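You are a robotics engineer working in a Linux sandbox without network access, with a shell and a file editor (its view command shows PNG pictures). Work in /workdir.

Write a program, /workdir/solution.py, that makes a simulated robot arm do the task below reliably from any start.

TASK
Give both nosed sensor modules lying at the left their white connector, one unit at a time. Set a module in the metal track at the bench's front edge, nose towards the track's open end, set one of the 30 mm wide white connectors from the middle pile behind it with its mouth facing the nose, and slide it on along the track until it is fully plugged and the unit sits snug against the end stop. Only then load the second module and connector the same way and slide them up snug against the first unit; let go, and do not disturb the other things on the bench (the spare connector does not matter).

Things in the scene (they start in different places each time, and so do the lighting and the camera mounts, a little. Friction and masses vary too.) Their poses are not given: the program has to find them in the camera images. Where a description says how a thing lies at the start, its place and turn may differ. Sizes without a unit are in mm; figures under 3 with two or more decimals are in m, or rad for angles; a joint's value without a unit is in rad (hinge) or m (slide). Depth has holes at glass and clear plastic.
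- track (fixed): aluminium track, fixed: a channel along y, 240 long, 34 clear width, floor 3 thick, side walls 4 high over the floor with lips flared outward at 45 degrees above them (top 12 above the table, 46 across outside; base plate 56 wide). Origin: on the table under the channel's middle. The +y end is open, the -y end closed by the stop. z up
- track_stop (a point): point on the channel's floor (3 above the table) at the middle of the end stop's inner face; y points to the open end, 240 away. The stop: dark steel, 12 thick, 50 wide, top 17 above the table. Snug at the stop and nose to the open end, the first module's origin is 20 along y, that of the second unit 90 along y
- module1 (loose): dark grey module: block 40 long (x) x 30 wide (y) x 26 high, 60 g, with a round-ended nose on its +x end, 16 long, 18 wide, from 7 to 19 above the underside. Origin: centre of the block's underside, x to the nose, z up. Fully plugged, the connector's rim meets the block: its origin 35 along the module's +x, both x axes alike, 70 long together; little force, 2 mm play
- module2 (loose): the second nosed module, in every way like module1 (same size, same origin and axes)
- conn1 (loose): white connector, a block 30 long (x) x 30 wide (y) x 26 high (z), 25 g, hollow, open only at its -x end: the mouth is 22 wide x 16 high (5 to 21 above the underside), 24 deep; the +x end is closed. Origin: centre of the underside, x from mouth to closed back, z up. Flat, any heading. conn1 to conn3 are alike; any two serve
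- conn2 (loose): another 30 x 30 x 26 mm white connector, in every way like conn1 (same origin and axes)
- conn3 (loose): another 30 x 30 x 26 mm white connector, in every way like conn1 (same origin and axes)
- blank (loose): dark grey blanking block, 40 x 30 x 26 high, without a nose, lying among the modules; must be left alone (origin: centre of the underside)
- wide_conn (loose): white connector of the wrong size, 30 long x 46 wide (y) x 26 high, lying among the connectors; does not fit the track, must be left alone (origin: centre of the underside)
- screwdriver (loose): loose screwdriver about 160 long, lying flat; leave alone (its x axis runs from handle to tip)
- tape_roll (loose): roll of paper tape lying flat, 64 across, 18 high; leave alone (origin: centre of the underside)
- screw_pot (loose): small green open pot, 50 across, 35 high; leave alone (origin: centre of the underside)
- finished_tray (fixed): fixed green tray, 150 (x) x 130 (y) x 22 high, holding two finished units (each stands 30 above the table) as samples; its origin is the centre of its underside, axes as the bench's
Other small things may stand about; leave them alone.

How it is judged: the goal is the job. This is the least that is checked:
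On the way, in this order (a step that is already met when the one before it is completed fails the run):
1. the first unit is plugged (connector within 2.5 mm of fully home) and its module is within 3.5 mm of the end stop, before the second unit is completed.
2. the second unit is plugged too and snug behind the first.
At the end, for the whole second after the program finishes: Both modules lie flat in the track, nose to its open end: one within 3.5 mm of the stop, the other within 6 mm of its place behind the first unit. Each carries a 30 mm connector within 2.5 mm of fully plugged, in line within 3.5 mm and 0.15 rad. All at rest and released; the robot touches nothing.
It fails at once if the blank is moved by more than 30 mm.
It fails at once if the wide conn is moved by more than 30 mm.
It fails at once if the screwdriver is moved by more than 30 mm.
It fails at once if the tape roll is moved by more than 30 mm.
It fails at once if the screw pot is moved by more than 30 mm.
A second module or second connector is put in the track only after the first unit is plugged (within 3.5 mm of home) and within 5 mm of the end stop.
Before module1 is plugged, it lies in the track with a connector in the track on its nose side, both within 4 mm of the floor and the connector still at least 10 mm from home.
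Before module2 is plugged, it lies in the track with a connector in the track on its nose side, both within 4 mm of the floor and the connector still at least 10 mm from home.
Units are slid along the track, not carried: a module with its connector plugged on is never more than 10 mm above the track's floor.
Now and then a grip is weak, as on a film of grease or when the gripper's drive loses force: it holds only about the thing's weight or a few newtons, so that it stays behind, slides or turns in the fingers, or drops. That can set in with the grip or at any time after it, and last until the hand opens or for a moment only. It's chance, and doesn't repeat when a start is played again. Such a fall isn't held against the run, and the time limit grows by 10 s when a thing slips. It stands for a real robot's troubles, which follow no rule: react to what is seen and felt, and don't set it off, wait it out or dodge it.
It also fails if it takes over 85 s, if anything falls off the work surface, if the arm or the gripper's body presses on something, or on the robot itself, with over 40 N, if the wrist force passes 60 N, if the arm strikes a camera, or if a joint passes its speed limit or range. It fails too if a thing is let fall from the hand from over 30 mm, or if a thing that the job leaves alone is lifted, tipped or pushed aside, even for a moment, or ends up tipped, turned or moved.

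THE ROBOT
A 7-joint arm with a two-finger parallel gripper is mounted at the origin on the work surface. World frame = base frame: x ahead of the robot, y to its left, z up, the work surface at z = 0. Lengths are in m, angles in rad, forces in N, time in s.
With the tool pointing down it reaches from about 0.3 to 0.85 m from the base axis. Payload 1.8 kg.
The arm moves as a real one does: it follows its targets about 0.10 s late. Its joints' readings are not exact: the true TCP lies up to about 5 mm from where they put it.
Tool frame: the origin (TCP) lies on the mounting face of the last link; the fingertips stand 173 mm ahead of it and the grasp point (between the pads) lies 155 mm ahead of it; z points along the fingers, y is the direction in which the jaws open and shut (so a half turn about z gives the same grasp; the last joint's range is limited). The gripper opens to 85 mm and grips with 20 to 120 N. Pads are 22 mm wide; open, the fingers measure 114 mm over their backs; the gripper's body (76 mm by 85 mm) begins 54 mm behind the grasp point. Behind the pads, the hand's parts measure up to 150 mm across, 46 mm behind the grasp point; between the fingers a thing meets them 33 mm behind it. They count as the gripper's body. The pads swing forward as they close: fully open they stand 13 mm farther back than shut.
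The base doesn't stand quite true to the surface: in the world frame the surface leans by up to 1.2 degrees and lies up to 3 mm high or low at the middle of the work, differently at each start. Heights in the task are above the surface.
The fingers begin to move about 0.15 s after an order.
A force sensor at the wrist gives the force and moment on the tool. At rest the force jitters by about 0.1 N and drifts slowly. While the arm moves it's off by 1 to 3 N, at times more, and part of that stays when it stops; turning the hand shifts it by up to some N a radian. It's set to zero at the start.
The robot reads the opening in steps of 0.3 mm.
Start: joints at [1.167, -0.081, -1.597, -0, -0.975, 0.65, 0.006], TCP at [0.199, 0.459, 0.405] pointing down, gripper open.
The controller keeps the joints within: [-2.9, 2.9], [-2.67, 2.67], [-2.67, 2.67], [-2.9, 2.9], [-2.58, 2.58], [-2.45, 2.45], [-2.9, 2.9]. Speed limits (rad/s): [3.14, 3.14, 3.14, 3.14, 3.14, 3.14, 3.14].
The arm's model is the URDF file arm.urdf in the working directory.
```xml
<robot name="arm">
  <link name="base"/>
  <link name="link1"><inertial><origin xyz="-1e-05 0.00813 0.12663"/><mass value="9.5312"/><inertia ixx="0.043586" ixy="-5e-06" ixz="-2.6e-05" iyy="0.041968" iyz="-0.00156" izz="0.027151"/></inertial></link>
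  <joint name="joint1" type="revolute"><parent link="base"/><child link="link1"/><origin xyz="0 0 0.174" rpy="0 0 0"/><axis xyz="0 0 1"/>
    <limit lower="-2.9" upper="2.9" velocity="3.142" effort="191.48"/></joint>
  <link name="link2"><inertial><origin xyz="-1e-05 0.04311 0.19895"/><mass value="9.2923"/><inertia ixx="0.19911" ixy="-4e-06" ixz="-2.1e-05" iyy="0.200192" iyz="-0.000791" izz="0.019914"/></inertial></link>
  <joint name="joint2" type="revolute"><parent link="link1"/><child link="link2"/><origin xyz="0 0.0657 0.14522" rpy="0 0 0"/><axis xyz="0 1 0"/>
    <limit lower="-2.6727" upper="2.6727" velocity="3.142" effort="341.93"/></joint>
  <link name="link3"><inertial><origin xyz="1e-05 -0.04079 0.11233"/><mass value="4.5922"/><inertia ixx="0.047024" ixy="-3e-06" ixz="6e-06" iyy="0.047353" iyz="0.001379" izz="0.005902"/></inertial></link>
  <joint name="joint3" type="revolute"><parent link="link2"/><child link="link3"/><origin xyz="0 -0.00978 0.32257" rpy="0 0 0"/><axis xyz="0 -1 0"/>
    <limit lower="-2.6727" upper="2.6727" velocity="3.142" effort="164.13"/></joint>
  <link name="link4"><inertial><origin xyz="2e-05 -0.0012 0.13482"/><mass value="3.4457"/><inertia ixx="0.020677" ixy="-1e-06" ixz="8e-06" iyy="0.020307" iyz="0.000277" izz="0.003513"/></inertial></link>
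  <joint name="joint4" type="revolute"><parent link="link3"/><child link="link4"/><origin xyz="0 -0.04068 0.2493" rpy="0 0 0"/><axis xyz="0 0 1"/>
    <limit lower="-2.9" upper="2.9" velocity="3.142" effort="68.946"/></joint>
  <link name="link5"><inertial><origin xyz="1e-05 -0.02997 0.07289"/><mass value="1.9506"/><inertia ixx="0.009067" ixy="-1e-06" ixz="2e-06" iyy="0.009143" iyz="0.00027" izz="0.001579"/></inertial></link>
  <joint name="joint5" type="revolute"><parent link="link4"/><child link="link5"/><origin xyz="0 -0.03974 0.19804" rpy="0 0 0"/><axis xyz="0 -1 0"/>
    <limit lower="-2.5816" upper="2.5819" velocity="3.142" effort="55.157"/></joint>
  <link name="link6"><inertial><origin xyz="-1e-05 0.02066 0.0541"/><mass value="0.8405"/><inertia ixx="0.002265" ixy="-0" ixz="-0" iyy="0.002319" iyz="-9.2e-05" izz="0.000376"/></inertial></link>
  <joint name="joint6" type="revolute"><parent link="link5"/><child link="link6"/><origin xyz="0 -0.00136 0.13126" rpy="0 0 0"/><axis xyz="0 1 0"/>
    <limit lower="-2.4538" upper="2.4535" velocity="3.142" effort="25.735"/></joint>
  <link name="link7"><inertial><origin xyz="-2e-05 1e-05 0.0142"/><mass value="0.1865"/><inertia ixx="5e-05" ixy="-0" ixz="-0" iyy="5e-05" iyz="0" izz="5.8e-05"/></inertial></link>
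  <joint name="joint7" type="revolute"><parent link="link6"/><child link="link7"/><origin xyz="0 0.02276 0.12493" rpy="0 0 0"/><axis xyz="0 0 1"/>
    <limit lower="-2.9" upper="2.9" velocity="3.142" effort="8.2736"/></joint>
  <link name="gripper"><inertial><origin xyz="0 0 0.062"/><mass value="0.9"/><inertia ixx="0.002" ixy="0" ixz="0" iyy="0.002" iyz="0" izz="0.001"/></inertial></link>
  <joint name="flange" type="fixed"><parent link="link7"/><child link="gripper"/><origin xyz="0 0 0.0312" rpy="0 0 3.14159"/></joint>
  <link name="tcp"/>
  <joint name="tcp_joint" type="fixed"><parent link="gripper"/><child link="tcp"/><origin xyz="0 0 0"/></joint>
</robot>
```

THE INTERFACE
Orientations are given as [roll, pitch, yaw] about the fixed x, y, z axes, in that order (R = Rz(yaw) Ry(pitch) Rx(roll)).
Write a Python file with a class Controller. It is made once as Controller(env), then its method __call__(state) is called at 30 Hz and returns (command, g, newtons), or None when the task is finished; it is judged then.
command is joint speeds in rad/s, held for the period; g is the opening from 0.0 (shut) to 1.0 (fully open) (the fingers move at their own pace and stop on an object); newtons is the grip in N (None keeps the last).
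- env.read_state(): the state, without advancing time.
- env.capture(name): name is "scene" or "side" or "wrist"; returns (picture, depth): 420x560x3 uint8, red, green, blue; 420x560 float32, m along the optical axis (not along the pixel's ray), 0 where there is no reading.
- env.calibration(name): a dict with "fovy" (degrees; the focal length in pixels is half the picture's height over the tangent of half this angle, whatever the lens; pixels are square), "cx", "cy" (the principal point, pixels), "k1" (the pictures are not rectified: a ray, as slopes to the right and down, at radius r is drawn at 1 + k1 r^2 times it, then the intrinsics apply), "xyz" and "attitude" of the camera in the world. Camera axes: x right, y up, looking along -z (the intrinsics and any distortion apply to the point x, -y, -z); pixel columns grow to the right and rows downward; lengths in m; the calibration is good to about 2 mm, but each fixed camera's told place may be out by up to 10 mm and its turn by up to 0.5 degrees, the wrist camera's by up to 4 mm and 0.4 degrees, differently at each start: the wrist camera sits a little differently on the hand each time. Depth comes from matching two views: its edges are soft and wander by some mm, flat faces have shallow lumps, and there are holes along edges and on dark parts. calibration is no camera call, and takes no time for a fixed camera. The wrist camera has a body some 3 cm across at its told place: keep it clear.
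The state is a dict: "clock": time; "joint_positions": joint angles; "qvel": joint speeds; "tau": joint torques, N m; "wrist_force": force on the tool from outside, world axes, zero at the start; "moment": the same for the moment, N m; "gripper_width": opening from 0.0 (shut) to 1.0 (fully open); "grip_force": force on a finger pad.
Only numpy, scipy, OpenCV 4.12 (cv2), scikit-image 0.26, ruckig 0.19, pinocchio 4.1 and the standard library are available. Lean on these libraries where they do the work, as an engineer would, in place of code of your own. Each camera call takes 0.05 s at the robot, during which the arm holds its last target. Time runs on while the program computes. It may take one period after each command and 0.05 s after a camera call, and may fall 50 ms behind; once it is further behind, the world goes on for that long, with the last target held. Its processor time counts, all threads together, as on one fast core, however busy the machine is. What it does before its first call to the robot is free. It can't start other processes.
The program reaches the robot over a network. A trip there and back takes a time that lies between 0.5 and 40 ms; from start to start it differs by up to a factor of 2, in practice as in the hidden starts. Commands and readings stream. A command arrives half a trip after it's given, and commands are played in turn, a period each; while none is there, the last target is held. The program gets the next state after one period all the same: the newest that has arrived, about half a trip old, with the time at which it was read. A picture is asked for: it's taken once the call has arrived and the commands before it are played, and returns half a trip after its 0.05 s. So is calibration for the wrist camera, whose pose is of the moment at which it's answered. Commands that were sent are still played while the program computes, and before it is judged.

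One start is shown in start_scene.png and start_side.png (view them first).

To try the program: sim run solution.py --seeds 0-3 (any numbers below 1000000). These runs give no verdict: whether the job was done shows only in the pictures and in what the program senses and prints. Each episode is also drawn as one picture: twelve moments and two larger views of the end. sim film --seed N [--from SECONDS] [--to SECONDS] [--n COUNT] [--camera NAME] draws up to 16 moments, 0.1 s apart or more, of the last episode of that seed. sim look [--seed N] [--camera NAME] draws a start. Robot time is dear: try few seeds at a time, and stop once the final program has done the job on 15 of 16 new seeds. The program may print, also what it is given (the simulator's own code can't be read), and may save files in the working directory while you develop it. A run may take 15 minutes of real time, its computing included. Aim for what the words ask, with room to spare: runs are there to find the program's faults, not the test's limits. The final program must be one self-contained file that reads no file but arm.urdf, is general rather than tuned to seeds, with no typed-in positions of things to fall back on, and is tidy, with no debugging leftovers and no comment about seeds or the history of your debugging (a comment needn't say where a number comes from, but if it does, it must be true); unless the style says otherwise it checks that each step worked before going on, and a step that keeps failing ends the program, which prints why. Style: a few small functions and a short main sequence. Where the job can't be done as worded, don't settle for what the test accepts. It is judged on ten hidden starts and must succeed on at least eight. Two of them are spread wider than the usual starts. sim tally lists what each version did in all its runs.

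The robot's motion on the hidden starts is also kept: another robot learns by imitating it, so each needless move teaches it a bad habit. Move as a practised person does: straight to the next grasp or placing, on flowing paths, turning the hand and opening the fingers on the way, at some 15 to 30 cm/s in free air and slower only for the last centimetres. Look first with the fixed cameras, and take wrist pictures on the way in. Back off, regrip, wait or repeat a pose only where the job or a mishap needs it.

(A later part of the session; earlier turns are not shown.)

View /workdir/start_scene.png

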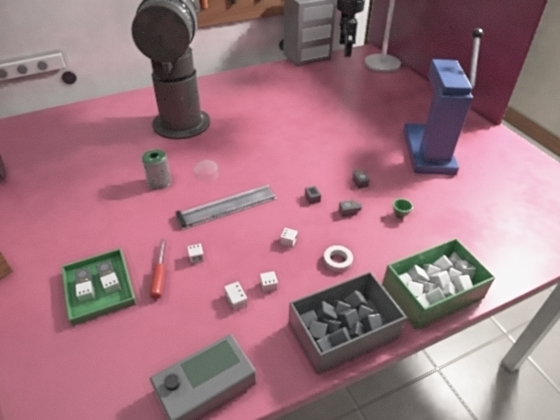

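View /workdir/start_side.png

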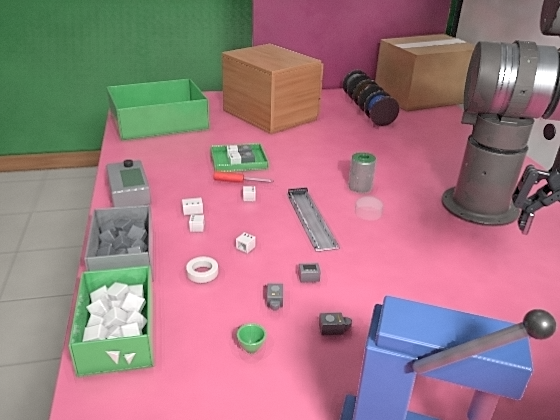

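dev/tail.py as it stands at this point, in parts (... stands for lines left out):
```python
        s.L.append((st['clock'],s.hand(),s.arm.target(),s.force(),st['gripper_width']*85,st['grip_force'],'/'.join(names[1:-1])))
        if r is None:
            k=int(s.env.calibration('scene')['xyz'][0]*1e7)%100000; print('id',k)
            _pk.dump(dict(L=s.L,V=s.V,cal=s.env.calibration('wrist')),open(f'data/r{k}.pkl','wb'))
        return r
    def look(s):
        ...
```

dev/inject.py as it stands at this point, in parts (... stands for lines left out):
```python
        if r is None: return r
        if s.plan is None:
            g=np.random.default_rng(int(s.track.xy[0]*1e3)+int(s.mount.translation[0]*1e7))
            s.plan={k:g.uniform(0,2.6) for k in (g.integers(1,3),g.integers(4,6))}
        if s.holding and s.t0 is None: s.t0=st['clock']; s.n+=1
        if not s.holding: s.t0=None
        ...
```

```bash
cd /workdir; cat > solution.py <<'E'
"""Plug a white connector onto each of two sensor modules in the track.

The fixed cameras give the plan and a wrist picture on each way in gives the last millimetres. The
jaw opening, the wrist force and a wrist picture on the way out tell whether a step worked.
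The main sequence is Controller.job.

Poses are in the bench frame: the base frame levelled to the work surface. A hand pose is
(x, y, z, yaw, pitch) of the point between the fingertips; yaw points to the camera's side.
"""
from dataclasses import dataclass, replace

import cv2
import numpy as np
import pinocchio as pin
import ruckig
from numpy.lib.stride_tricks import sliding_window_view
from scipy import ndimage
from scipy.interpolate import CubicHermiteSpline
from scipy.spatial import KDTree

cv2.setNumThreads(1)

# The robot.
PERIOD = 1 / 30
EXPOSURE = 0.05                 # how long a camera call takes
START = np.array([1.167, -0.081, -1.597, 0, -0.975, 0.65, 0.006])
STROKE = 0.085
TIP = 0.1723                    # flange to fingertips, with a part in the jaws
PAD_FRONT = 0.011               # a pad's edge on the camera's side
PAD_HEEL = 0.1225               # flange to the pads' rear ends, jaws fully open
MAX_TWIST = 2.7                 # how far the hand may turn away from the arm's plane

# The parts and the track.
SIZE = {"module": (0.040, 0.030), "blank": (0.040, 0.030),
        "connector": (0.030, 0.030), "wide connector": (0.030, 0.046)}
HEIGHT, WIDTH, NOSE, UNIT = 0.026, 0.030, 0.016, 0.070
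LABEL_X, DOTS_X = 0.011, 0.0085     # a module's yellow label and a connector's three dots
TRACK_LENGTH, FLOOR, LIP_HEIGHT, LIP_OFFSET = 0.240, 0.003, 0.012, 0.022
STOP_HEIGHT, STOP_THICKNESS = 0.017, 0.012

# The way of working.
BITE = 0.013                    # how far the fingertips reach down a part's sides; clears the lips
HOVER, CARRY = 0.090, 0.060     # fingertip height with an empty hand, and with a part
AJAR, RELEASE = 0.043, 0.048    # jaw opening to take a part, and to leave it
LOOK_AHEAD = 0.012              # a part is pictured this far ahead of the fingers, which would hide it
FIRST_GAP, GAP = 0.015, 0.007   # room left before the stop, and between parts, on setting down
ELBOW_ROOM = 0.060              # free radius needed to roll a module over
TRAVEL, CREEP = 0.28, 0.02      # speed in free air, and when about to touch
GRIP, HOME_FORCE, BLOCKED_FORCE = 30.0, 9.0, 12.0
DRAG = 0.4                      # share of a sideways force that may show as friction
GIVE = 0.0006                   # speed per newton at which the hand yields sideways
TRIES = 4
DOWN = np.array([0.0, 0.0, -1.0])


class Failure(Exception):
    """The job cannot go on."""


class Slipped(Exception):
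    """The part has left the hand."""


# ---------------------------------------------------------------- geometry

def wrap(angle, period=2 * np.pi):
    return (angle + period / 2) % period - period / 2


def turn(yaw):
    return np.array([[np.cos(yaw), -np.sin(yaw)], [np.sin(yaw), np.cos(yaw)]])


def forward(yaw):
    return turn(yaw)[:, 0]


def bearing(xy):
    return np.arctan2(xy[1], xy[0])


def distance(a, b):
    return np.linalg.norm(a - b, axis=-1)


def box(length, width, x=0.0, y=0.0):
    return np.array([[1, 1], [-1, 1], [-1, -1], [1, -1]]) * [length / 2, width / 2] + [x, y]


def disc(radius, x):
    angles = np.arange(16) * np.pi / 8
    return np.c_[x + radius * np.cos(angles), radius * np.sin(angles)]


def grid(half_cells, cell):
    """Places about the origin, laid out like a picture with x to the right and y down."""
    return (np.dstack(np.indices((2 * half_cells + 1,) * 2)[::-1]) - half_cells) * cell


def fit_plane(points, tolerances):
    """(a, b, c) of z = a x + b y + c, refitted to the points within each tolerance in turn."""
    rows, z = np.c_[points[:, :2], np.ones(len(points))], points[:, 2]
    plane = np.array([0, 0, np.median(z)])
    for tolerance in tolerances:
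        near = abs(rows @ plane - z) < tolerance
        plane = np.linalg.lstsq(rows[near], z[near], rcond=None)[0]
    return plane


def plane_at(plane, xy):
    return xy @ plane[:2] + plane[2]


@dataclass(eq=False)
class Thing:
    """A part (xy: middle of its top) or the track (xy: the stop's face; yaw: towards the open end)."""
    kind: str
    xy: np.ndarray
    yaw: float
    top: float = HEIGHT         # above the surface
    upright: bool = True
    doubt: float = 0.0          # 0 once the wrist camera has seen it, over 1 for a poor guess

    def local(self, xy):
        return (xy - self.xy) @ turn(self.yaw)

    def at(self, along, across=0.0):
        return self.xy + np.stack(np.broadcast_arrays(along, across), -1) @ turn(self.yaw).T


def in_track(track, xy, length=TRACK_LENGTH, half_width=0.025):
    along, across = track.local(xy).T
    return (along > 0) & (along < length) & (abs(across) < half_width)


# ---------------------------------------------------------------- pictures

class Lens:
    """A camera's intrinsics."""

    def __init__(self, calibration, shape=(420, 560)):
        self.focal = float(shape[0] / 2 / np.tan(np.radians(calibration["fovy"]) / 2))
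        self.centre = np.array([calibration["cx"], calibration["cy"]])
        self.k1 = float(calibration["k1"])
        right, down = (np.indices(shape)[::-1] - self.centre[:, None, None]).astype(np.float32) / self.focal
        stretch = 1
        for _ in range(4):
            stretch = 1 + self.k1 * (right ** 2 + down ** 2) / stretch ** 2
        self.rays = cv2.merge([right / stretch, -down / stretch, -np.ones_like(right)])

    def points(self, depth, pose):
        """Each pixel's point in the frame in which the camera has this pose; NaN in the holes."""
        seen = self.rays * np.where(depth > 0, depth, np.float32("nan"))[..., None]
        return cv2.transform(seen, pose.homogeneous[:3])

    def pixels(self, points, pose):
        seen = (points - pose.translation) @ pose.rotation
        slope = seen[..., :2] * [1, -1] / -seen[..., 2:]
        return slope * (1 + self.k1 * (slope ** 2).sum(-1, keepdims=True)) * self.focal + self.centre


class View:
    """A picture, with each pixel's place and its height above the surface seen in it."""

    def __init__(self, lens, shot, pose):
        self.lens, self.pose = lens, pose
        self.picture, depth = shot
        self.points = lens.points(depth, pose)
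        self.xy = self.points[..., :2]
        x, y, z = (sparse := self.points[::5, ::5].reshape(-1, 3)).T
        self.plane = fit_plane(sparse[(abs(z) < 0.04) & (np.hypot(x, y) < 0.85) & (x > 0.1)],
                               (0.015, 0.006, 0.003, 0.002))
        self.height = cv2.transform(self.points, np.array([[*-self.plane[:2], 1, -self.plane[2]]]))

    def sample(self, layer, xy, height):
        """A layer (picture or height) as seen at a grid of places this high above the surface."""
        pixels = self.lens.pixels(np.dstack([xy, plane_at(self.plane, xy) + height]), self.pose)
        return cv2.remap(layer, pixels.astype(np.float32), None, cv2.INTER_LINEAR).astype(np.float32)


def told_pose(calibration):
    return pin.SE3(pin.rpy.rpyToMatrix(*calibration["attitude"]), np.array(calibration["xyz"]))


# ---------------------------------------------------------------- the survey with the fixed cameras

MAP_CELL, MAP_HALF, MAP_CEILING = 0.004, 150, 0.06
MAP = grid(MAP_HALF, MAP_CELL) + [0.5, 0.0]
HEADINGS = np.radians(np.arange(0, 360, 15))
WHITE = ("connector", "wide connector")
# Markings on the top faces, as (outline, (relative brightness, yellowness)).
MARKS = {"module": [(disc(0.007, -0.005), (0.6, 0)), (box(0.003, 0.015, LABEL_X), (0.6, 1.0))],
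         "blank": [(box(0.023, 0.017), (-0.8, 0))],
         "connector": [(box(0.004, 0.002, DOTS_X, y), (-1.5, 0)) for y in (-0.008, 0, 0.008)],
         "wide connector": [(box(0.004, 0.002, DOTS_X, y), (-1.5, 0)) for y in (-0.013, 0, 0.013)]}


def paint(shapes, yaw, half_cells, cell):
    """Draw (outline, value) pairs, turned by yaw, on a grid, as softly as a fixed camera sees them."""
    size, rotation = 2 * half_cells + 1, turn(yaw).T
    canvas = np.zeros((2 * size, 2 * size, np.size(shapes[0][1])), np.float32)
    for outline, value in shapes:
        corners = ((outline @ rotation / cell + half_cells) * 2 + 0.5).round().astype(np.int32)
        cv2.fillConvexPoly(canvas, cv2.convexHull(corners), value)
    return cv2.GaussianBlur(cv2.resize(canvas, (size, size), interpolation=cv2.INTER_AREA), (5, 5), 0.8)


def height_map(view):
    """Mean height in each cell of MAP. Small gaps are filled in; large ones count as taken up."""
    size, known = len(MAP), view.height < MAP_CEILING
    cells = np.round((view.xy[known] - MAP[0, 0]) / MAP_CELL).astype(int)
    inside = ((cells >= 0) & (cells < size)).all(1)
    total, count = (np.bincount(cells[inside] @ [1, size], weights, size * size).reshape(size, size)
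                    for weights in (view.height[known][inside], None))
    gap, nearest = ndimage.distance_transform_edt(count == 0, MAP_CELL, return_indices=True)
    return np.where(gap < 0.02, (total / np.maximum(count, 1))[tuple(nearest)], MAP_CEILING).astype(np.float32)


def tall_things(views, hand):
    """Where things other than the hand stand high enough to meet the wrist camera."""
    xy = np.vstack([view.xy[(view.height > 0.12) & (view.height < 0.27)] for view in views])
    cells, counts = np.unique(np.round(xy * 100) @ [1, 1j], return_counts=True)
    xy = np.c_[cells.real, cells.imag][counts >= 5] / 100
    return KDTree(xy[distance(xy, hand) > 0.1])


def find_track(heights):
    """Match the track's relief against a height map."""
    relief = [(box(TRACK_LENGTH, 0.056), FLOOR),
              *[(box(TRACK_LENGTH, 0.006, 0, side * LIP_OFFSET), 0.010) for side in (-1, 1)],
              (box(STOP_THICKNESS, 0.050, -(TRACK_LENGTH + STOP_THICKNESS) / 2), STOP_HEIGHT)]
    low, reach = heights.clip(-0.003, 0.015), round(0.14 / MAP_CELL)

    def fit(yaw):
        template = paint(relief, yaw, reach, MAP_CELL)
        area = paint([(box(0.27, 0.07), 1.0)], yaw, reach, MAP_CELL)
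        gain = 2 * cv2.matchTemplate(low, template, cv2.TM_CCORR) - cv2.matchTemplate(low ** 2, area, cv2.TM_CCORR)
        _, best, _, (column, row) = cv2.minMaxLoc(gain)
        return best / (template ** 2).sum(), yaw, tuple(MAP[row + reach, column + reach])

    _, yaw, _ = max(map(fit, np.radians(np.arange(0, 360, 8))))
    score, yaw, middle = max(map(fit, yaw + np.radians(np.arange(-5, 6))))
    if score < 0.4:
        raise Failure("the track is not to be seen")
    return Thing("track", middle - forward(yaw) * TRACK_LENGTH / 2, yaw)


def find_bumps(heights):
    """Middles of the free-standing things within reach that have about a part's size."""
    labels, _ = ndimage.label(heights > 0.019)
    for label, window in enumerate(ndimage.find_objects(labels), 1):
        own = labels[window] == label
        places = MAP[window][own]
        middle = places.mean(0)
        short, long = sorted(cv2.minAreaRect(places.astype(np.float32))[1])
        if len(places) * MAP_CELL ** 2 > 0.0003 and short < 0.042 and long < 0.065 and 0.3 < np.hypot(*middle) < 0.85:
            ring = abs(distance(MAP, middle) - 0.04) < 0.005
            if np.percentile(heights[window][own], 90) < 0.034 and np.median(heights[ring]) < 0.008:
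                yield middle


def sketch(kind, yaw, lean, half_cells, cell):
    """How a part looks in the plane of its top, where its foot is displaced by lean.

    The layers are greyness, relative height, relative brightness and yellowness.
    """
    lean = lean @ turn(yaw)

    def solid(outline, *levels):
        return np.vstack([outline + lean * (0.6 - level / HEIGHT) for level in levels])

    block = box(*np.subtract(SIZE[kind], cell / 2))
    shapes = [(solid(block, 0, HEIGHT), (1, 0.5, 0, 0))]
    if kind == "module":
        nose = np.vstack([disc(0.0085, 0.027), box(0.002, 0.017, 0.02)])
        shapes.append((solid(nose, 0.007, 0.019), (1, 0.6, 0, 0)))
    shapes.append((solid(block, HEIGHT), (1, 0.9, 0, 0)))
    shapes += [(solid(outline, HEIGHT), (1, 1, *value)) for outline, value in MARKS[kind]]
    return paint(shapes, yaw, half_cells, cell)


def rate_bump(view, middle, cell=0.0025, half_cells=20, play=4):
    """{(kind, yaw): (score, place)} for every way to explain a bump's looks; empty if it is no part."""
    lean = (view.pose.translation[:2] - middle) * HEIGHT / view.pose.translation[2]
    places = middle + 0.4 * lean + grid(half_cells + play, cell)
    top = distance(places, middle) < 0.013
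    colours, heights = view.sample(view.picture, places, HEIGHT) + 1, view.sample(view.height, places, HEIGHT)
    brightness = colours.mean(2)
    chroma = colours - brightness[..., None]
    own = np.percentile(brightness[top], 65)
    red, green, _ = np.median(chroma[top], 0) / own
    if red > 0.25 or green > 0.05 or np.isnan(heights[top]).mean() > 0.9:
        return {}
    tint = np.median(chroma, (0, 1))
    trust = min(1.0, np.linalg.norm(tint) / 50)         # glare washes the colours out
    layers = np.dstack([(1 - chroma @ tint / (tint @ tint + 1)).clip(0, 1),
                        np.nan_to_num(heights / HEIGHT, nan=0.9).clip(0, 1),
                        (2 * brightness / own - 2).clip(-1, 0.6),
                        (4 * (chroma[..., 1] - chroma[..., 2]) / own).clip(-1, 1)]).astype(np.float32)
    keys = [(kind, yaw) for kind in SIZE for yaw in HEADINGS]
    sketches = np.array([sketch(*key, lean, half_cells, cell).ravel() for key in keys])
    windows = sliding_window_view(layers, (2 * half_cells + 1,) * 2 + (4,)).reshape(-1, sketches.shape[1])
    scores = 2 * sketches @ windows.T - (sketches ** 2).sum(1, keepdims=True)
    whiteness = 300 * trust * np.clip(np.log(own / np.median(brightness)) - 0.05, -0.2, 0.2)
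    shifts = grid(play, cell).reshape(-1, 2)
    return {key: (trust * (score.max() + (whiteness if key[0] in WHITE else -whiteness)),
                  middle + shifts[score.argmax()]) for key, score in zip(keys, scores)}


def guess_parts(views, maps):
    """Each bump as a module and as a connector, with the doubt that the views leave, unless that is great."""
    bumps = []
    for view, heights in zip(views, maps):
        for middle in find_bumps(heights):
            ratings = rate_bump(view, middle)
            same = [seen for place, seen in bumps if distance(place, middle) < 0.035]
            if ratings and same:
                same[0].append(ratings)
            elif ratings:
                bumps.append((middle, [ratings]))
    for _, seen in bumps:
        total = {key: sum(ratings[key][0] for ratings in seen) for key in seen[0]}
        for kind in ("module", "connector"):
            best = max((key for key in total if key[0] == kind), key=total.get)
            lead = total[best] - max(score for key, score in total.items() if key[0] != kind)
            if lead > -140:
                yield Thing(kind, seen[0][best][1], best[1], doubt=0.1 + np.logaddexp(0, -lead / 15))


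# ---------------------------------------------------------------- measuring with the wrist camera

def mount_error(points):
    """How far the open pads appear from where they are, given the camera's points in the tool frame."""
    x, y, z = points[(abs(points[..., 0]) < 0.02) & (abs(points[..., 2] - 0.135) < 0.025)].T
    middle = abs(z - 0.141) < 0.010
    dy = np.mean([np.median(y[middle & (abs(x) < 0.005) & (abs(y - side * STROKE / 2) < 0.006)])
                  for side in (-1, 1)])
    edge = abs(abs(y - dy) - STROKE / 2 - 0.003) < 0.0015
    dx = np.median(x[middle & edge]) - PAD_FRONT
    dz = np.median(z[edge & (abs(x - dx - 0.005) < 0.004) & (abs(z - PAD_HEEL) < 0.007)]) - PAD_HEEL
    return np.array([dx, dy, dz])


def grow(mask, pixels):
    return cv2.dilate(mask.astype(np.uint8), np.ones((2 * pixels + 1,) * 2, np.uint8)) > 0


def strip(x, half_width):
    """A grid of (along, across) over a narrow band across a part."""
    return np.meshgrid(x + np.linspace(-0.002, 0.002, 5), np.linspace(-half_width, half_width, 15))


def has_label(colours_at):
    """Whether a module's face is yellower where the label belongs than at its plain end."""
    label, plain = (colours_at(*strip(x, 0.006)).mean((0, 1)) for x in (LABEL_X, -0.016))
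    return (label - plain) @ [0, 1, -1] > 0.07 * label.mean()


def identify(view, block, sides, face):
    """Name a block after its top face and nose and give it its heading; upright if its markings show."""
    turned = [replace(block, yaw=block.yaw + quarter * np.pi / 2) for quarter in range(4)]

    def colours(thing, along, across):
        xy = thing.at(along, across)
        return view.sample(view.picture, xy, plane_at(face, xy))

    def dots(thing):
        brightness = colours(thing, *strip(DOTS_X, 0.010)).mean(2)
        return brightness.std() / (brightness.mean() + 1)

    def nose(thing):
        xy = thing.at(*strip(0.029, 0.004))
        level = plane_at(face, xy) - 0.007
        return np.mean(abs(view.sample(view.height, xy, level) - level) < 0.004)

    if HEIGHT - 0.004 < min(sides) < WIDTH + 0.0045:
        if abs(max(sides) - SIZE["connector"][0]) < 0.0045:
            part = max(turned, key=dots)
            return replace(part, kind="connector", upright=dots(part) > 0.08)
        part = max(turned[int(sides[1] > sides[0])::2], key=nose)
        if abs(max(sides) - SIZE["module"][0]) < 0.0045 and nose(part) > 0.4:
            return replace(part, kind="module", upright=has_label(lambda *spots: colours(part, *spots)))
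    return block


def find_blocks(view, track, filled):
    """The block-like things in full view, but for those in the filled stretch of the track."""
    raised = ((view.height > 0.0235) & (view.height < 0.055)).astype(np.uint8)
    raised[raised > 0] = ~in_track(track, view.xy[raised > 0], filled + 0.001)
    for operation, size in ((cv2.MORPH_CLOSE, 3), (cv2.MORPH_OPEN, 5)):
        raised = cv2.morphologyEx(raised, operation, np.ones((size, size), np.uint8))
    hidden = grow(np.pad(view.height[1:-1, 1:-1] > 0.06, 1, constant_values=True), 4)
    labels, _ = ndimage.label(raised)
    for label, window in enumerate(ndimage.find_objects(labels), 1):
        own = (labels[window] == label) & np.isfinite(view.height[window])
        if own.sum() < 300 or (own & hidden[window]).sum() > 12:
            continue
        xy, heights = view.xy[window][own], view.height[window][own]
        face = fit_plane(np.c_[xy, heights], (0.005, 0.002, 0.001))
        on_face = abs(plane_at(face, xy) - heights) < 0.0015
        middle, sides, angle = cv2.minAreaRect(xy[on_face] * 1000)
        middle, sides = np.array([middle, sides]) / 1000
        block = identify(view, Thing("other", middle, np.radians(angle), plane_at(face, middle)), sides, face)
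        standing = block.top - FLOOR * in_track(track, middle, half_width=0.008)
        if abs(standing - WIDTH) < 0.0015 and np.hypot(*face[:2]) < 0.05:
            block.upright = False
        yield block


def refine_track(view, track):
    """The track's line from its lips, and its place along that line if the stop is in clear view."""
    clear = ~grow(view.height > 0.020, 4)
    along, across = track.local(view.xy[clear & (abs(view.height - 0.0105) < 0.003)]).T
    inside = (along > 0.012) & (along < TRACK_LENGTH - 0.01) & (abs(across) < 0.05)
    along, across = along[inside], across[inside]
    shifts = np.arange(-0.02, 0.02, 0.001)
    support = [min(np.sum(abs(across - shift - side * LIP_OFFSET) < 0.003) for side in (-1, 1)) for shift in shifts]
    if max(support) < 30:
        return track
    shift, slope = shifts[np.argmax(support)], 0.0
    for _ in range(3):
        off = across - shift - slope * along
        lip = abs(abs(off) - LIP_OFFSET) < 0.004
        rows = np.c_[np.ones(lip.sum()), along[lip], np.sign(off[lip])]
        stiffness = [0, 0.015 * np.sqrt(lip.sum()), 0]      # a short stretch says little about the turn
        shift, slope, _ = np.linalg.lstsq(np.vstack([rows, stiffness]), np.r_[across[lip], 0], rcond=None)[0]
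    track = replace(track, xy=track.at(0, shift), yaw=track.yaw + slope)
    along, across = track.local(view.xy[clear & (abs(view.height - STOP_HEIGHT) < 0.002)]).T
    stop = along[(abs(across) < 0.015) & (abs(along) < 0.035)]
    if len(stop) > 100 and np.ptp(edges := np.percentile(stop, [3, 97])) > 0.75 * STOP_THICKNESS:
        track = replace(track, xy=track.at(edges.mean() + STOP_THICKNESS / 2))
    return track


def row_end(view, track):
    """How far from the stop the blocks that lie flat in the track reach, noses not counted."""
    level = (abs(view.height - FLOOR - HEIGHT) < 0.002).astype(np.uint8)
    xy = view.xy[(cv2.medianBlur(level, 5) & level) > 0]
    along, across = track.local(xy[in_track(track, xy)]).T
    lanes = [along[abs(across - y) < 0.002] for y in np.linspace(-0.008, 0.008, 5)]
    return np.median([np.sort(lane)[-3] if len(lane) > 30 else 0.0 for lane in lanes])


def measure_grasp(view, flange):
    """(offset along the tool's x, reach below the fingertips, tilt) of the part in the jaws, or None."""
    x, y, z = cv2.transform(view.points[::2, ::2], flange.inverse().homogeneous[:3]).reshape(-1, 3).T
    between = (abs(y) < 0.010) & (abs(x) < 0.045) & (abs(z - TIP + 0.007) < 0.025)
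    profile = np.c_[x[between], z[between] - TIP]
    if len(profile) < 150:
        return None

    def top_face(tilt):
        along, down = (profile @ turn(tilt)).T
        counts, edges = np.histogram(down, 240, (-0.06, 0.06))
        face = abs(down - edges[np.convolve(counts, [1, 1, 1], "same").argmax()] - 0.00025) < 0.00075
        return face.sum(), tilt, along[face], down[face]

    _, tilt, along, down = max(map(top_face, np.radians(np.arange(-40, 41, 2))), key=lambda face: face[0])
    underside = np.c_[np.percentile(along, [1, 99]), [np.median(down) + HEIGHT] * 2] @ turn(tilt).T
    return underside[:, 0].mean(), underside[:, 1].max(), tilt


# ---------------------------------------------------------------- the arm

class Arm:
    """Kinematics, and a hand path made of straight strokes that overlap into one flowing motion."""

    def __init__(self):
        self.model = pin.buildModelFromUrdf("arm.urdf")
        self.data = self.model.createData()
        self.frame = self.model.getFrameId("tcp")
        self.joints = START.copy()
        self.strokes = []
        self.level(pin.SE3.Identity())

    def level(self, bench):
        """Work in this frame from now on; the hand comes square to it during its next move."""
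        self.bench = bench
        self.goal = np.r_[self.hand(self.joints), 0.0]
        self.slant = pin.log3(self.flange(self.joints).rotation @ pin.rpy.rpyToMatrix(np.pi, 0, self.goal[3]).T)

    def flange(self, joints):
        pin.framesForwardKinematics(self.model, self.data, joints)
        return self.bench.actInv(self.data.oMf[self.frame])

    def hand(self, joints):
        flange = self.flange(joints)
        return np.r_[flange.act(np.array([0, 0, TIP])), joints[0] + wrap(bearing(flange.rotation[:, 0]) - joints[0])]

    def move(self, xy=(None, None), z=None, yaw=None, pitch=None, speed=TRAVEL):
        """Add a stroke that takes the goal there; slower strokes also start and end more gently."""
        goal = np.array([old if new is None else new for old, new in zip(self.goal, (*xy, z, yaw, pitch))])
        delta, self.goal = goal - self.goal, goal
        length, angle = np.linalg.norm(delta[:3]) + 1e-4, abs(delta[3]) + 2.5 * abs(delta[4]) + 1e-4
        request, profile = ruckig.InputParameter(1), ruckig.Trajectory(1)
        request.current_position, request.target_position = [0.0], [1.0]
        request.max_velocity = [min(speed / length, 1.8 / angle)]
        request.max_acceleration = [min(3.5 * speed / length, 7 / angle)]
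        request.max_jerk = [min(28 * speed / length, 50 / angle)]
        ruckig.Ruckig(1).calculate(request, profile)
        self.strokes.append((delta, profile, 0.0))

    def time_left(self):
        return max((profile.duration - time for _, profile, time in self.strokes), default=0.0)

    def target(self):
        return self.goal - sum(delta * (1 - profile.at_time(time)[0][0]) for delta, profile, time in self.strokes)

    def halt(self):
        self.goal, self.strokes = self.target(), []

    def step(self, pace):
        """Joint speeds for the next period. The spare freedom keeps the wrist's two bends in proportion."""
        self.strokes = [(delta, profile, time + pace * PERIOD) for delta, profile, time in self.strokes
                        if time + pace * PERIOD < profile.duration]
        self.slant *= 0.9
        *tip, yaw, pitch = self.target()
        rotation = pin.exp3(self.slant) @ pin.rpy.rpyToMatrix(np.pi, pitch, yaw)
        wanted = pin.SE3(rotation, tip - TIP * rotation[:, 2])
        bends, joints = np.array([0, 0, 0, 0, 1, 1.5, 0]), self.joints
        for _ in range(3):
            error = np.r_[pin.log6(self.flange(joints).actInv(wanted)).vector, bends @ (START - joints)]
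            rows = np.vstack([pin.computeFrameJacobian(self.model, self.data, joints, self.frame), bends])
            joints = joints + np.linalg.solve(rows.T @ rows + 1e-6 * np.eye(7), rows.T @ error)
        joints = joints.clip(self.model.lowerPositionLimit + 0.04, self.model.upperPositionLimit - 0.04)
        speeds = (joints - self.joints) / PERIOD
        speeds /= max(1.0, abs(speeds).max() / 2.6)
        self.joints = self.joints + speeds * PERIOD
        return speeds


# ---------------------------------------------------------------- what is known of the bench

class Bench:
    """The cameras, the track and the loose parts."""

    def __init__(self, env, arm):
        """Correct the wrist camera's mount, level the arm's frame, and survey the bench."""
        self.env, self.arm = env, arm
        shots, told = {}, {}
        for name in ("scene", "side", "wrist"):
            shots[name], told[name] = env.capture(name), env.calibration(name)
        flange = arm.flange(env.read_state()["joint_positions"])
        self.lenses = {name: Lens(told[name]) for name in told}
        poses = {name: told_pose(told[name]) for name in told}
        self.mount = flange.actInv(poses["wrist"])
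        self.mount.translation -= mount_error(self.lenses["wrist"].points(shots["wrist"][1], self.mount))
        poses["wrist"] = flange * self.mount
        a, b, c = np.mean([View(self.lenses[name], shots[name], poses[name]).plane for name in shots], 0)
        arm.level(pin.SE3(pin.exp3(np.array([b, -a, 0])), np.array([0, 0, c])))
        self.poses = {name: arm.bench.actInv(poses[name]) for name in poses}
        *views, self.view = (View(self.lenses[name], shots[name], self.poses[name]) for name in shots)
        maps = [height_map(view) for view in views]
        self.track, self.parts = find_track(maps[0]), list(guess_parts(views, maps))
        self.tall = tall_things(views, arm.goal[:2])
        self.room = ndimage.distance_transform_edt(abs(cv2.medianBlur(maps[0], 3)) < 0.006, MAP_CELL)
        self.filled = 0.0           # how far from the stop the track is taken up
        self.survey_error = None    # where the survey puts a thing, less where the wrist camera does
        self.lost = None            # a part to be looked for before any other
        self.mishap = False         # only after a mishap can a part lie other than upright

    def surface(self, xy):
        return plane_at(self.view.plane, xy)

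    def look(self):
        """Take a wrist picture and return the flange's pose at its moment, found from the states around it."""
        before, shot, after = self.env.read_state(), self.env.capture("wrist"), self.env.read_state()
        joints = CubicHermiteSpline(*([before[key], after[key]] for key in ("clock", "joint_positions", "qvel")))
        flange = self.arm.flange(joints(max(before["clock"], after["clock"] - EXPOSURE)))
        self.view = View(self.lenses["wrist"], shot, flange * self.mount)
        return flange

    def look_at_track(self):
        flange = self.look()
        self.track = refine_track(self.view, self.track)
        return flange

    def look_for(self, guess):
        """Replace guesses by what a wrist picture shows; returns the part that was guessed, if it is there."""
        self.look()
        blocks = list(find_blocks(self.view, self.track, self.filled))
        for block in blocks:
            if self.lost and block.kind == "other" and in_track(self.track, block.xy):
                block.kind, block.upright = guess.kind, False
            block.upright = block.upright or not self.mishap
        parts = [block for block in blocks if block.kind != "other"]
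        near = [part for part in parts if part.kind == guess.kind
                and (self.is_new(part) if self.lost else distance(part.xy, guess.xy) < 0.035)]
        found = min(near, key=lambda part: distance(part.xy, guess.xy), default=None)
        if found and self.survey_error is None:
            self.survey_error = guess.xy - found.xy
            for thing in [self.track, *(part for part in self.parts if part.doubt)]:
                thing.xy = thing.xy - self.survey_error
        self.parts = parts + [old for old in self.parts if all(distance(old.xy, new.xy) > 0.025 for new in parts)]
        if not found:
            guess.doubt += 10
            if self.lost or guess.doubt > 20:
                self.survey_again()
        self.lost = None
        return found

    def is_new(self, part):
        return all(distance(part.xy, old.xy) > 0.02 for old in self.parts if old.kind == part.kind)

    def survey_again(self):
        views = [View(self.lenses[name], self.env.capture(name), self.poses[name]) for name in ("scene", "side")]
        for guess in guess_parts(views, [height_map(view) for view in views]):
            if self.survey_error is not None:
                guess.xy = guess.xy - self.survey_error
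            if self.is_new(guess) and not in_track(self.track, guess.xy, self.filled):
                self.parts.append(guess)

    def note_lost(self, kind, xy, yaw):
        self.lost, self.mishap = Thing(kind, xy, yaw, doubt=1.0), True

    def candidates(self, kind):
        """Where a usable part of this kind may lie. A tipped module can be righted; a connector is not."""
        for _ in range(2):
            parts = [self.lost] if self.lost else [
                part for part in self.parts
                if part.kind == kind and part.doubt < 20 and (part.upright or kind == "module")]
            if parts:
                return parts
            self.survey_again()
        raise Failure(f"no usable {kind} is to be seen")

    def room_at(self, xy):
        """How far the surface is free around this place."""
        return self.room.flat[distance(MAP - self.survey_error, xy).argmin()]

    def free_spot(self, near):
        """The nearest place within easy reach that has room to spare."""
        places = MAP - self.survey_error
        free = (self.room > ELBOW_ROOM + 0.015) & (abs(np.linalg.norm(places, axis=2) - 0.55) < 0.15)
        for part in self.parts:
            free &= distance(places, part.xy) > ELBOW_ROOM + 0.025
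        if not free.any():
            raise Failure("there is no free place for a tipped part")
        return places[free][distance(places[free], near).argmin()]

    def plan_turns(self, part):
        """(cost in seconds, yaw to grasp with, yaw to set down with) for the best way to fetch a part."""
        start, place, options = self.arm.goal, self.track.at(self.filled + 0.04), []
        travel = (distance(start[:2], part.xy) + distance(part.xy, place)) / TRAVEL
        for yaw in wrap(part.yaw) + np.pi * np.arange(-2, 3):
            camera_room = self.tall.query(part.xy + self.mount.translation[0] * forward(yaw))[0]
            for track_yaw in yaw + wrap(self.track.yaw - part.yaw) + 2 * np.pi * np.arange(-1, 2):
                if max(abs(yaw - bearing(part.xy)), abs(track_yaw - bearing(place))) < MAX_TWIST:
                    turning = (abs(yaw - start[3]) + abs(track_yaw - yaw)) / 3
                    options.append((travel + turning + 200 * max(0, 0.05 - camera_room), yaw, track_yaw))
        return min(options)


# ---------------------------------------------------------------- the job

class Controller:
    """Each step is a generator that yields one command per period."""

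    def __init__(self, env):
        self.env, self.arm = env, Arm()
        self.state = self.bench = None
        self.opening, self.holding = AJAR, False
        self.flip = 0.0             # the held part's yaw less the hand's
        self.zero = np.zeros(3)     # the wrist force last felt in free air
        self.steps = self.job()

    def __call__(self, state):
        self.state = state
        try:
            return next(self.steps, None)
        except Failure as reason:
            print(f"Stopped: {reason}.")
            return None

    def job(self):
        self.bench = Bench(self.env, self.arm)
        for number in (1, 2):
            yield from self.load_module()
            yield from self.plug_connector(home=number * UNIT)
            print(f"Unit {number} is plugged and snug.")
        yield from self.wait()

    def load_module(self):
        """Set a module in the track, a little short of its place."""
        bench, half = self.bench, SIZE["module"][0] / 2
        along = bench.filled + (GAP if bench.filled else FIRST_GAP) + half
        for _ in range(TRIES):
            yield from self.bring("module", along)
            end = yield from self.leave_and_check()
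            if abs(end - along - half) < 0.009:
                bench.filled = end + NOSE
                return
            print("The module does not lie in its place; taking it again.")
            bench.note_lost("module", bench.track.at(along), bench.track.yaw)
        raise Failure("the module does not come to lie flat in the track")

    def plug_connector(self, home):
        """Set a connector behind the module and slide it on until its back is at home."""
        bench, half = self.bench, SIZE["connector"][0] / 2
        along = bench.filled + GAP + half
        offset = yield from self.bring("connector", along)
        for tries_left in reversed(range(TRIES)):
            firm = offset is not None and (yield from self.slide(home - half - offset))
            end = yield from self.leave_and_check()
            if firm and abs(end - home) < 0.003:
                bench.filled = home
                return
            if not tries_left:
                raise Failure("the connector does not go home")
            print(f"The connector is not surely home (the row ends {1000 * (end - home):+.0f} mm off); taking it again.")
            if end > home - 0.005:
                offset = yield from self.regrip(end - half)
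            else:
                bench.note_lost("connector", bench.track.at(along), bench.track.yaw)
                offset = yield from self.bring("connector", along)

    # Fetching a part.

    def bring(self, kind, along):
        """Fetch a part and stand it in the track, still held. Returns what set_down does."""
        for _ in range(2 * TRIES):
            try:
                part = yield from self.approach(kind)
                if part.upright:
                    _, yaw, track_yaw = self.bench.plan_turns(part)
                    yield from self.pick(part, yaw)
                    return (yield from self.set_down(along, track_yaw))
                yield from self.deal_with_tipped(part)
            except Slipped:
                print(f"The {kind} slipped from the hand.")
                yield from self.come_to_rest()
                self.bench.note_lost(kind, self.arm.goal[:2].copy(), self.arm.goal[3] + self.flip)
        raise Failure(f"the {kind} keeps slipping or lying the wrong way up")

    def approach(self, kind):
        """Fly to the handiest part of this kind and return it as the wrist camera measures it."""
        bench = self.bench
        self.opening = AJAR
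        for _ in range(2 * TRIES):
            guess = min(bench.candidates(kind), key=lambda part: bench.plan_turns(part)[0] + 3 * part.doubt)
            yaw = bench.plan_turns(guess)[1]
            yield from self.hover(guess.xy - LOOK_AHEAD * forward(yaw), yaw)
            if part := bench.look_for(guess):
                return part
        raise Failure(f"no {kind} is where the cameras suggest")

    def pick(self, part, yaw):
        """Grasp a part across its width and lift it clear."""
        beside_lips = in_track(self.bench.track, part.xy, TRACK_LENGTH + 0.02, 0.055)
        self.bench.parts.remove(part)
        self.flip = part.yaw - yaw
        yield from self.grasp(part.xy, max(part.top - BITE, beside_lips * (LIP_HEIGHT + 0.003)), yaw)
        self.holding = True
        yield from self.rise(max(CARRY, part.top + 0.025), lead=0.25)

    def set_down(self, along, yaw):
        """Stand the held part in the track. Returns its offset along the track from the hand, None if askew."""
        bench = self.bench
        place = bench.track.at(along)
        self.arm.move(place, bench.surface(place) + CARRY, yaw)
        yield from self.wait(0.05)
        flange = bench.look_at_track()
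        grasp = measure_grasp(bench.view, flange)
        if grasp is None:
            raise Slipped
        ahead, below, tilt = grasp
        yaw += wrap(bench.track.yaw - yaw, np.pi)
        offset = ahead * np.cos(yaw - bench.track.yaw)
        self.arm.move(bench.track.at(along - offset), yaw=yaw)
        yield from self.wait(0.35)
        seated = yield from self.lower(FLOOR + below)
        return offset if seated and abs(tilt) < 0.06 else None

    # Plugging.

    def slide(self, along):
        """Slide the hand towards the stop; True if it meets a firm resistance at this place."""
        track = self.bench.track
        self.arm.move(track.at(along + 0.002), speed=0.08)
        stopped = yield from self.press(np.r_[-forward(track.yaw), 0], HOME_FORCE, creep=0.012)
        return stopped and abs(track.local(self.hand()[:2])[0] - along) < 0.003

    def regrip(self, along):
        """Grasp the connector that lies here in the track; its offset from the hand is then nil."""
        yield from self.grasp(self.bench.track.at(along), FLOOR + HEIGHT - BITE)
        return 0.0

    def leave_and_check(self):
        """Let go, rise, and return how far from the stop the row in the track now reaches."""
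        yield from self.release(RELEASE)
        yield from self.rise(HOVER, lead=0.1)
        self.bench.look_at_track()
        return row_end(self.bench.view, self.bench.track)

    # After a fall.

    def deal_with_tipped(self, part):
        """A module is rolled upright where there is room. A connector is only got out of the track's way."""
        print(f"The {part.kind} is not upright.")
        if part.kind == "module" and self.bench.room_at(part.xy) > ELBOW_ROOM:
            yield from self.roll(part)
        elif part.kind == "module" or in_track(self.bench.track, part.xy, half_width=0.06):
            yield from self.set_aside(part)

    def set_aside(self, part):
        bench = self.bench
        yaw = bench.plan_turns(part)[1]
        spot = bench.free_spot(part.xy)
        swing = bearing(spot) - bearing(part.xy)
        yield from self.pick(part, yaw)
        self.arm.move(spot, yaw=yaw + swing)
        yield from self.wait(0.2)
        yield from self.lower(min(part.top, WIDTH) - BITE + 0.001)
        yield from self.release(RELEASE)
        if part.kind == "module":
            bench.note_lost(part.kind, spot, part.yaw + swing)
        else:
            bench.parts.append(replace(part, xy=spot))

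    def roll(self, part, lean=0.65, opening=0.070, overreach=0.0095):
        """Take a module by its ends with the hand leaning one way, and put it down leaning the other way."""
        bench, middle = self.bench, part.at(NOSE / 2)
        yaw = bearing(part.xy) + wrap(part.yaw + np.pi / 2 - bearing(part.xy), np.pi)
        bench.parts.remove(part)
        self.opening, self.flip = opening, part.yaw - yaw
        yield from self.hover(middle + 0.04 * forward(yaw), yaw)
        bench.look()
        near_side = np.copysign(HEIGHT / 2, np.sin(yaw - part.yaw))
        label_faces_camera = has_label(
            lambda along, up: bench.view.sample(bench.view.picture, part.at(along, near_side), part.top / 2 + up))
        pitch = lean if label_faces_camera else -lean
        ahead, down = -overreach * np.sin(pitch) * forward(yaw), overreach * np.cos(pitch)
        self.arm.move(middle + ahead, pitch=pitch)
        yield from self.wait(0.3)
        yield from self.grasp(middle + ahead, part.top / 2 - down)
        self.holding = True
        yield from self.rise(0.025, lead=0.2)
        self.arm.move(middle - ahead, pitch=-pitch)
        yield from self.wait()
        yield from self.lower(0.018 - down)
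        yield from self.release(opening)
        bench.note_lost(part.kind, part.xy, part.yaw)

    def come_to_rest(self):
        self.holding, self.opening = False, max(AJAR, self.jaws())
        for pace in np.linspace(1, 0, 9)[1:-1]:
            yield from self.tick(pace)
        self.arm.halt()

    # Single motions.

    def hover(self, xy, yaw):
        if self.arm.goal[2] < self.bench.surface(self.arm.goal[:2]) + CARRY - 0.005:
            yield from self.rise(HOVER, lead=0.25)
        self.arm.move(xy, self.bench.surface(xy) + HOVER, yaw, pitch=0.0)
        yield from self.wait(0.05)

    def rise(self, height, lead):
        self.arm.move(z=self.bench.surface(self.arm.goal[:2]) + height, speed=0.2)
        yield from self.wait(lead)

    def grasp(self, xy, height, yaw=None):
        """Line up, go down to this fingertip height and close."""
        self.arm.move(xy, yaw=yaw)
        yield from self.wait(0.5)
        self.arm.move(z=self.bench.surface(xy) + height, speed=0.16)
        yield from self.wait()
        self.opening, self.zero = 0.0, self.state["wrist_force"]
        for _ in range(24):
            yield from self.tick()
            if self.state["grip_force"] > GRIP / 2:
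                break

    def lower(self, height):
        """Take the held part down to this fingertip height; True if nothing held it up."""
        z = self.bench.surface(self.arm.goal[:2]) + height
        self.arm.move(z=z, speed=0.09)
        yield from self.wait(0.55)
        self.holding, self.zero = False, self.state["wrist_force"]
        yield from self.press(DOWN, BLOCKED_FORCE)
        return self.hand()[2] < z + 0.0015

    def press(self, direction, limit, creep=0.0):
        """Finish the strokes, creep on, and let the arm catch up; True if the force met the limit first."""
        settling = 4
        while settling:
            force = (self.state["wrist_force"] - self.zero) @ self.arm.bench.rotation
            pressure = -force @ direction
            aside = force + pressure * direction
            if pressure > limit + min(DRAG * np.linalg.norm(aside), limit):
                self.arm.halt()
                self.arm.goal[:3] += direction * ((self.hand()[:3] - self.arm.goal[:3]) @ direction)
                return True
            self.arm.goal[:3] += GIVE * PERIOD * (aside - aside.clip(-3, 3))
            if self.arm.time_left() < 0.2 and creep > 0:
                self.arm.goal[:3] += direction * CREEP * PERIOD
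                creep -= CREEP * PERIOD
            elif not self.arm.strokes:
                settling -= 1
            yield from self.tick()
        return False

    def release(self, opening):
        self.opening = opening
        for _ in range(30):
            yield from self.tick()
            if self.jaws() > opening - 0.012:
                return
        raise Failure("the fingers do not open")

    def wait(self, lead=0.0):
        """Follow the strokes until at most lead seconds of them are left."""
        while self.arm.time_left() > lead:
            yield from self.tick()

    def tick(self, pace=1.0):
        yield self.arm.step(pace), self.opening / STROKE, GRIP
        if self.holding and self.jaws() < HEIGHT - 0.004:
            raise Slipped

    def hand(self):
        return self.arm.hand(self.state["joint_positions"])

    def jaws(self):
        return self.state["gripper_width"] * STROKE
E
cat > dev/tail.py <<'E'


import pickle as _pk
def P(*a): print(f"[{CT.state['clock']:.2f}]",*[np.round(x,2) if isinstance(x,(float,np.floating,np.ndarray)) else x for x in a])
_B=Bench
class Bench(_B):
    def look(s):
        f=super().look(); v=s.view; d=((v.points-v.pose.translation.astype('f4'))@-v.pose.rotation[:,2].astype('f4'))
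        CT.V.append((CT.state['clock'],v.picture,d,v.pose.homogeneous,f.homogeneous,(s.track.xy,s.track.yaw))); return f
    def look_for(s,g):
        xy=g.xy.copy(); db=float(g.doubt); f=super().look_for(g)
        P('look',g.kind,'doubt',db,*(('off',(f.xy-xy)*1e3,np.degrees(wrap(f.yaw-g.yaw)),'top',f.top*1e3,'' if f.upright else ('TIPPED',s.track.local(f.xy).round(3))) if f else ('NOT FOUND',))); return f
_C=Controller
class Controller(_C):
    def __init__(s,env):
        global CT
        super().__init__(env); s.L=[]; s.V=[]; CT=s
    def __call__(s,st):
        try: r=super().__call__(st)
        except Exception:
            import traceback; print(traceback.format_exc()); r=None
        g=s.steps; names=[]
        while g is not None and getattr(g,'gi_frame',None): names.append(g.gi_code.co_name); g=g.gi_yieldfrom
        s.L.append((st['clock'],s.hand(),s.arm.target()[:4],st['wrist_force'],st['gripper_width']*85,st['grip_force'],'/'.join(names[1:-1])))
        if r is None:
            k=int(s.env.calibration('scene')['xyz'][0]*1e7)%100000; print('id',k)
            _pk.dump(dict(L=s.L,V=s.V,cal=s.env.calibration('wrist')),open(f'data/r{k}.pkl','wb'))
        return r
    def leave_and_check(s):
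        a=s.bench.track.local(s.hand()[:2]); r=yield from super().leave_and_check(); P('row',r*1e3,'hand',a*1e3,'cam',int(np.sign(np.cos(s.hand()[3]-s.bench.track.yaw)))); return r
    def roll(s,p): P('roll'); yield from super().roll(p)
    def set_aside(s,p): P('set aside'); yield from super().set_aside(p)
_rt,_mg=refine_track,measure_grasp
def refine_track(v,t):
    r=_rt(v,t); e=t.local(r.xy)*1e3
    if r is t or abs(e).max()>3: print('    track',np.round(e,1),round(np.degrees(r.yaw-t.yaw),2),'NONE' if r is t else '')
    return r
def measure_grasp(v,f):
    r=_mg(v,f)
    if r is None or abs(r[0])>.0015 or abs(r[1]-.0135)>.001: print('    grasp',r and np.round(np.array(r)*[1e3,1e3,57.3],1))
    return r
E
python - <<'E'
t=open('/workdir/dev/inject.py').read()
t=t[:t.index('_fb=')].replace('s.track','s.bench.track').replace('s.mount','s.bench.mount').replace('s.P(','P(').replace("int(s.bench.mount.translation[0]*1e7)","int(s.bench.poses['scene'].translation[0]*1e2)")
t=t.replace("g=np.random.default_rng(int(s.bench.track.xy[0]*1e3)+int(s.bench.poses['scene'].translation[0]*1e2))","g=np.random.default_rng()").replace("{k:g.uniform(0,2.6) for k in (g.integers(1,3),g.integers(4,6))}","{1:g.uniform(.6,2.2),g.integers(4,7):g.uniform(0,2.8)}")
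open('/workdir/dev/inject.py','w').write(t)
E
sed -i "s/'^        track\\\\|drawn/'drawn/" dev/inj.sh; cat dev/inj.sh; bash dev/inj.sh 10-13
```

```text
cd /workdir; cat solution.py dev/tail.py dev/inject.py > dev/dbg_drop.py; sim run dev/dbg_drop.py --seeds $1 | grep -v 'drawn\|printed'
seed 10: ran (38.57 s, 0.66 s of it while the program computed)
  peaks (forces smoothed over 0.04 s; joint_speed as a share of its limit): {'wrist_N': 18.91, 'joint_speed': 0.69}
    [2.88] look module doubt 0.17 off [-0.4  -4.27] 50.37 top 25.79 
    [5.80] INJECT at track-local [255.16 -58.68] 68.44
    The module slipped from the hand.
    [6.93] look module doubt 1.0 off [51.44 91.86] 5.46 top 27.43 
        track [-0.  -6.6] 1.12 
    [11.83] row 57.08 hand [34.07 -1.16] cam 1
    [13.22] look connector doubt 0.0 off [2.82 1.1 ] -0.97 top 26.04 
    [19.29] row 69.53 hand [54.72  0.53] cam 1
    Unit 1 is plugged and snug.
    [21.27] look module doubt 0.59 off [-1.   -5.48] 4.24 top 26.06 
    [26.74] row 116.03 hand [97.09  0.26] cam 1
    [27.99] look connector doubt 0.0 off [-1.57  0.45] 0.75 top 26.0 
    [29.32] INJECT at track-local [ 271.61 -162.12] 17.63
    The connector slipped from the hand.
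    [30.45] look connector doubt 1.0 off [-0.41  3.66] 4.16 top 25.96 
    [37.12] row 138.3 hand [123.12  -1.11] cam -1
    Unit 2 is plugged and snug.
    id 76354
seed 11: ran (28.17 s, 1.12 s of it while the program computed)
  peaks (forces smoothed over 0.04 s; joint_speed as a share of its limit): {'wrist_N': 5.13, 'joint_speed': 0.68}
    [2.65] look module doubt 0.23 off [14.71 10.03] 5.09 top 26.2 
    [4.63] INJECT at track-local [486.29  -5.09] 65.57
    The module slipped from the hand.
    [5.77] look module doubt 1.0 off [76.98 63.42] -43.47 top 26.2 ('TIPPED', array([ 0.386, -0.067]))
    The module is not upright.
    [5.77] set aside
    [10.52] look module doubt 1.0 off [1.14 0.02] -0.79 top 26.15 ('TIPPED', array([0.327, 0.002]))
    The module is not upright.
    [10.52] roll
    [20.25] look module doubt 1.0 NOT FOUND
    [21.52] look module doubt 0.0 NOT FOUND
    [22.40] look module doubt 4.79 NOT FOUND
    [23.28] look module doubt 10.0 NOT FOUND
    [24.17] look module doubt 14.79 NOT FOUND
    [25.62] look module doubt 6.95 NOT FOUND
    [26.70] look module doubt 0.0 NOT FOUND
    [26.82] look module doubt 10.0 NOT FOUND
    Stopped: no module is where the cameras suggest.
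    id 26445
seed 12: stopped at 29.52 s: the force at the wrist passed 60 N (29.52 s, 1.09 s of it while the program computed)
  peaks (forces smoothed over 0.04 s; joint_speed as a share of its limit): {'wrist_N': 62.63, 'joint_speed': 0.62}
    [3.12] look module doubt 0.13 off [0.05 2.91] 1.51 top 25.91 
    [5.72] INJECT at track-local [187.18 -13.99] 67.6
    The module slipped from the hand.
    [6.85] look module doubt 1.0 off [-54.24  69.77] -109.12 top 29.92 ('TIPPED', array([0.098, 0.063]))
    The module is not upright.
    [6.85] set aside
    [12.17] look module doubt 1.0 off [0.7  0.84] 0.7 top 29.82 ('TIPPED', array([0.18 , 0.097]))
    The module is not upright.
    [12.17] roll
    [21.83] look module doubt 1.0 NOT FOUND
    [23.77] look module doubt 0.46 NOT FOUND
    [24.95] look module doubt 2.57 NOT FOUND
    [26.14] look module doubt 0.0 NOT FOUND
    [27.46] look module doubt 2.32 NOT FOUND
    [28.77] look module doubt 10.0 off [-0.81  2.21] -0.16 top 26.12 
seed 13: ran (38.33 s, 0.69 s of it while the program computed)
  peaks (forces smoothed over 0.04 s; joint_speed as a share of its limit): {'wrist_N': 15.84, 'joint_speed': 0.62}
    [2.52] look module doubt 0.17 off [2.35 4.45] 1.52 top 25.81 
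    [4.37] INJECT at track-local [371.4   73.07] 60.16
    The module slipped from the hand.
    [5.50] look module doubt 1.0 off [-13.09 113.35] 11.04 top 25.97 
        track [ 0.  -7.2] 1.47 
    [11.00] row 57.15 hand [33.71 -0.38] cam 1
    [12.28] look connector doubt 0.1 off [ 2.34 -1.58] 7.16 top 25.92 
    [18.15] row 69.64 hand [54.89  1.35] cam 1
    Unit 1 is plugged and snug.
    [20.07] look module doubt 0.12 off [1.15 0.09] -1.78 top 26.1 
        grasp [ 1.7 19.1 -4. ]
    [25.41] row 117.32 hand [9.879e+01 3.000e-02] cam -1
    [26.59] look connector doubt 0.0 off [-0.3  -1.48] -0.68 top 26.07 
    [28.48] INJECT at track-local [292.93 -44.38] 61.26
    [28.51] INJECT at track-local [291.95 -43.68] 61.53
    The connector slipped from the hand.
    [29.61] look connector doubt 1.0 off [37.26 42.74] -59.64 top 26.03 
    [36.88] row 140.55 hand [124.77  -0.92] cam 1
    Unit 2 is plugged and snug.
    id 53682
4 run
```

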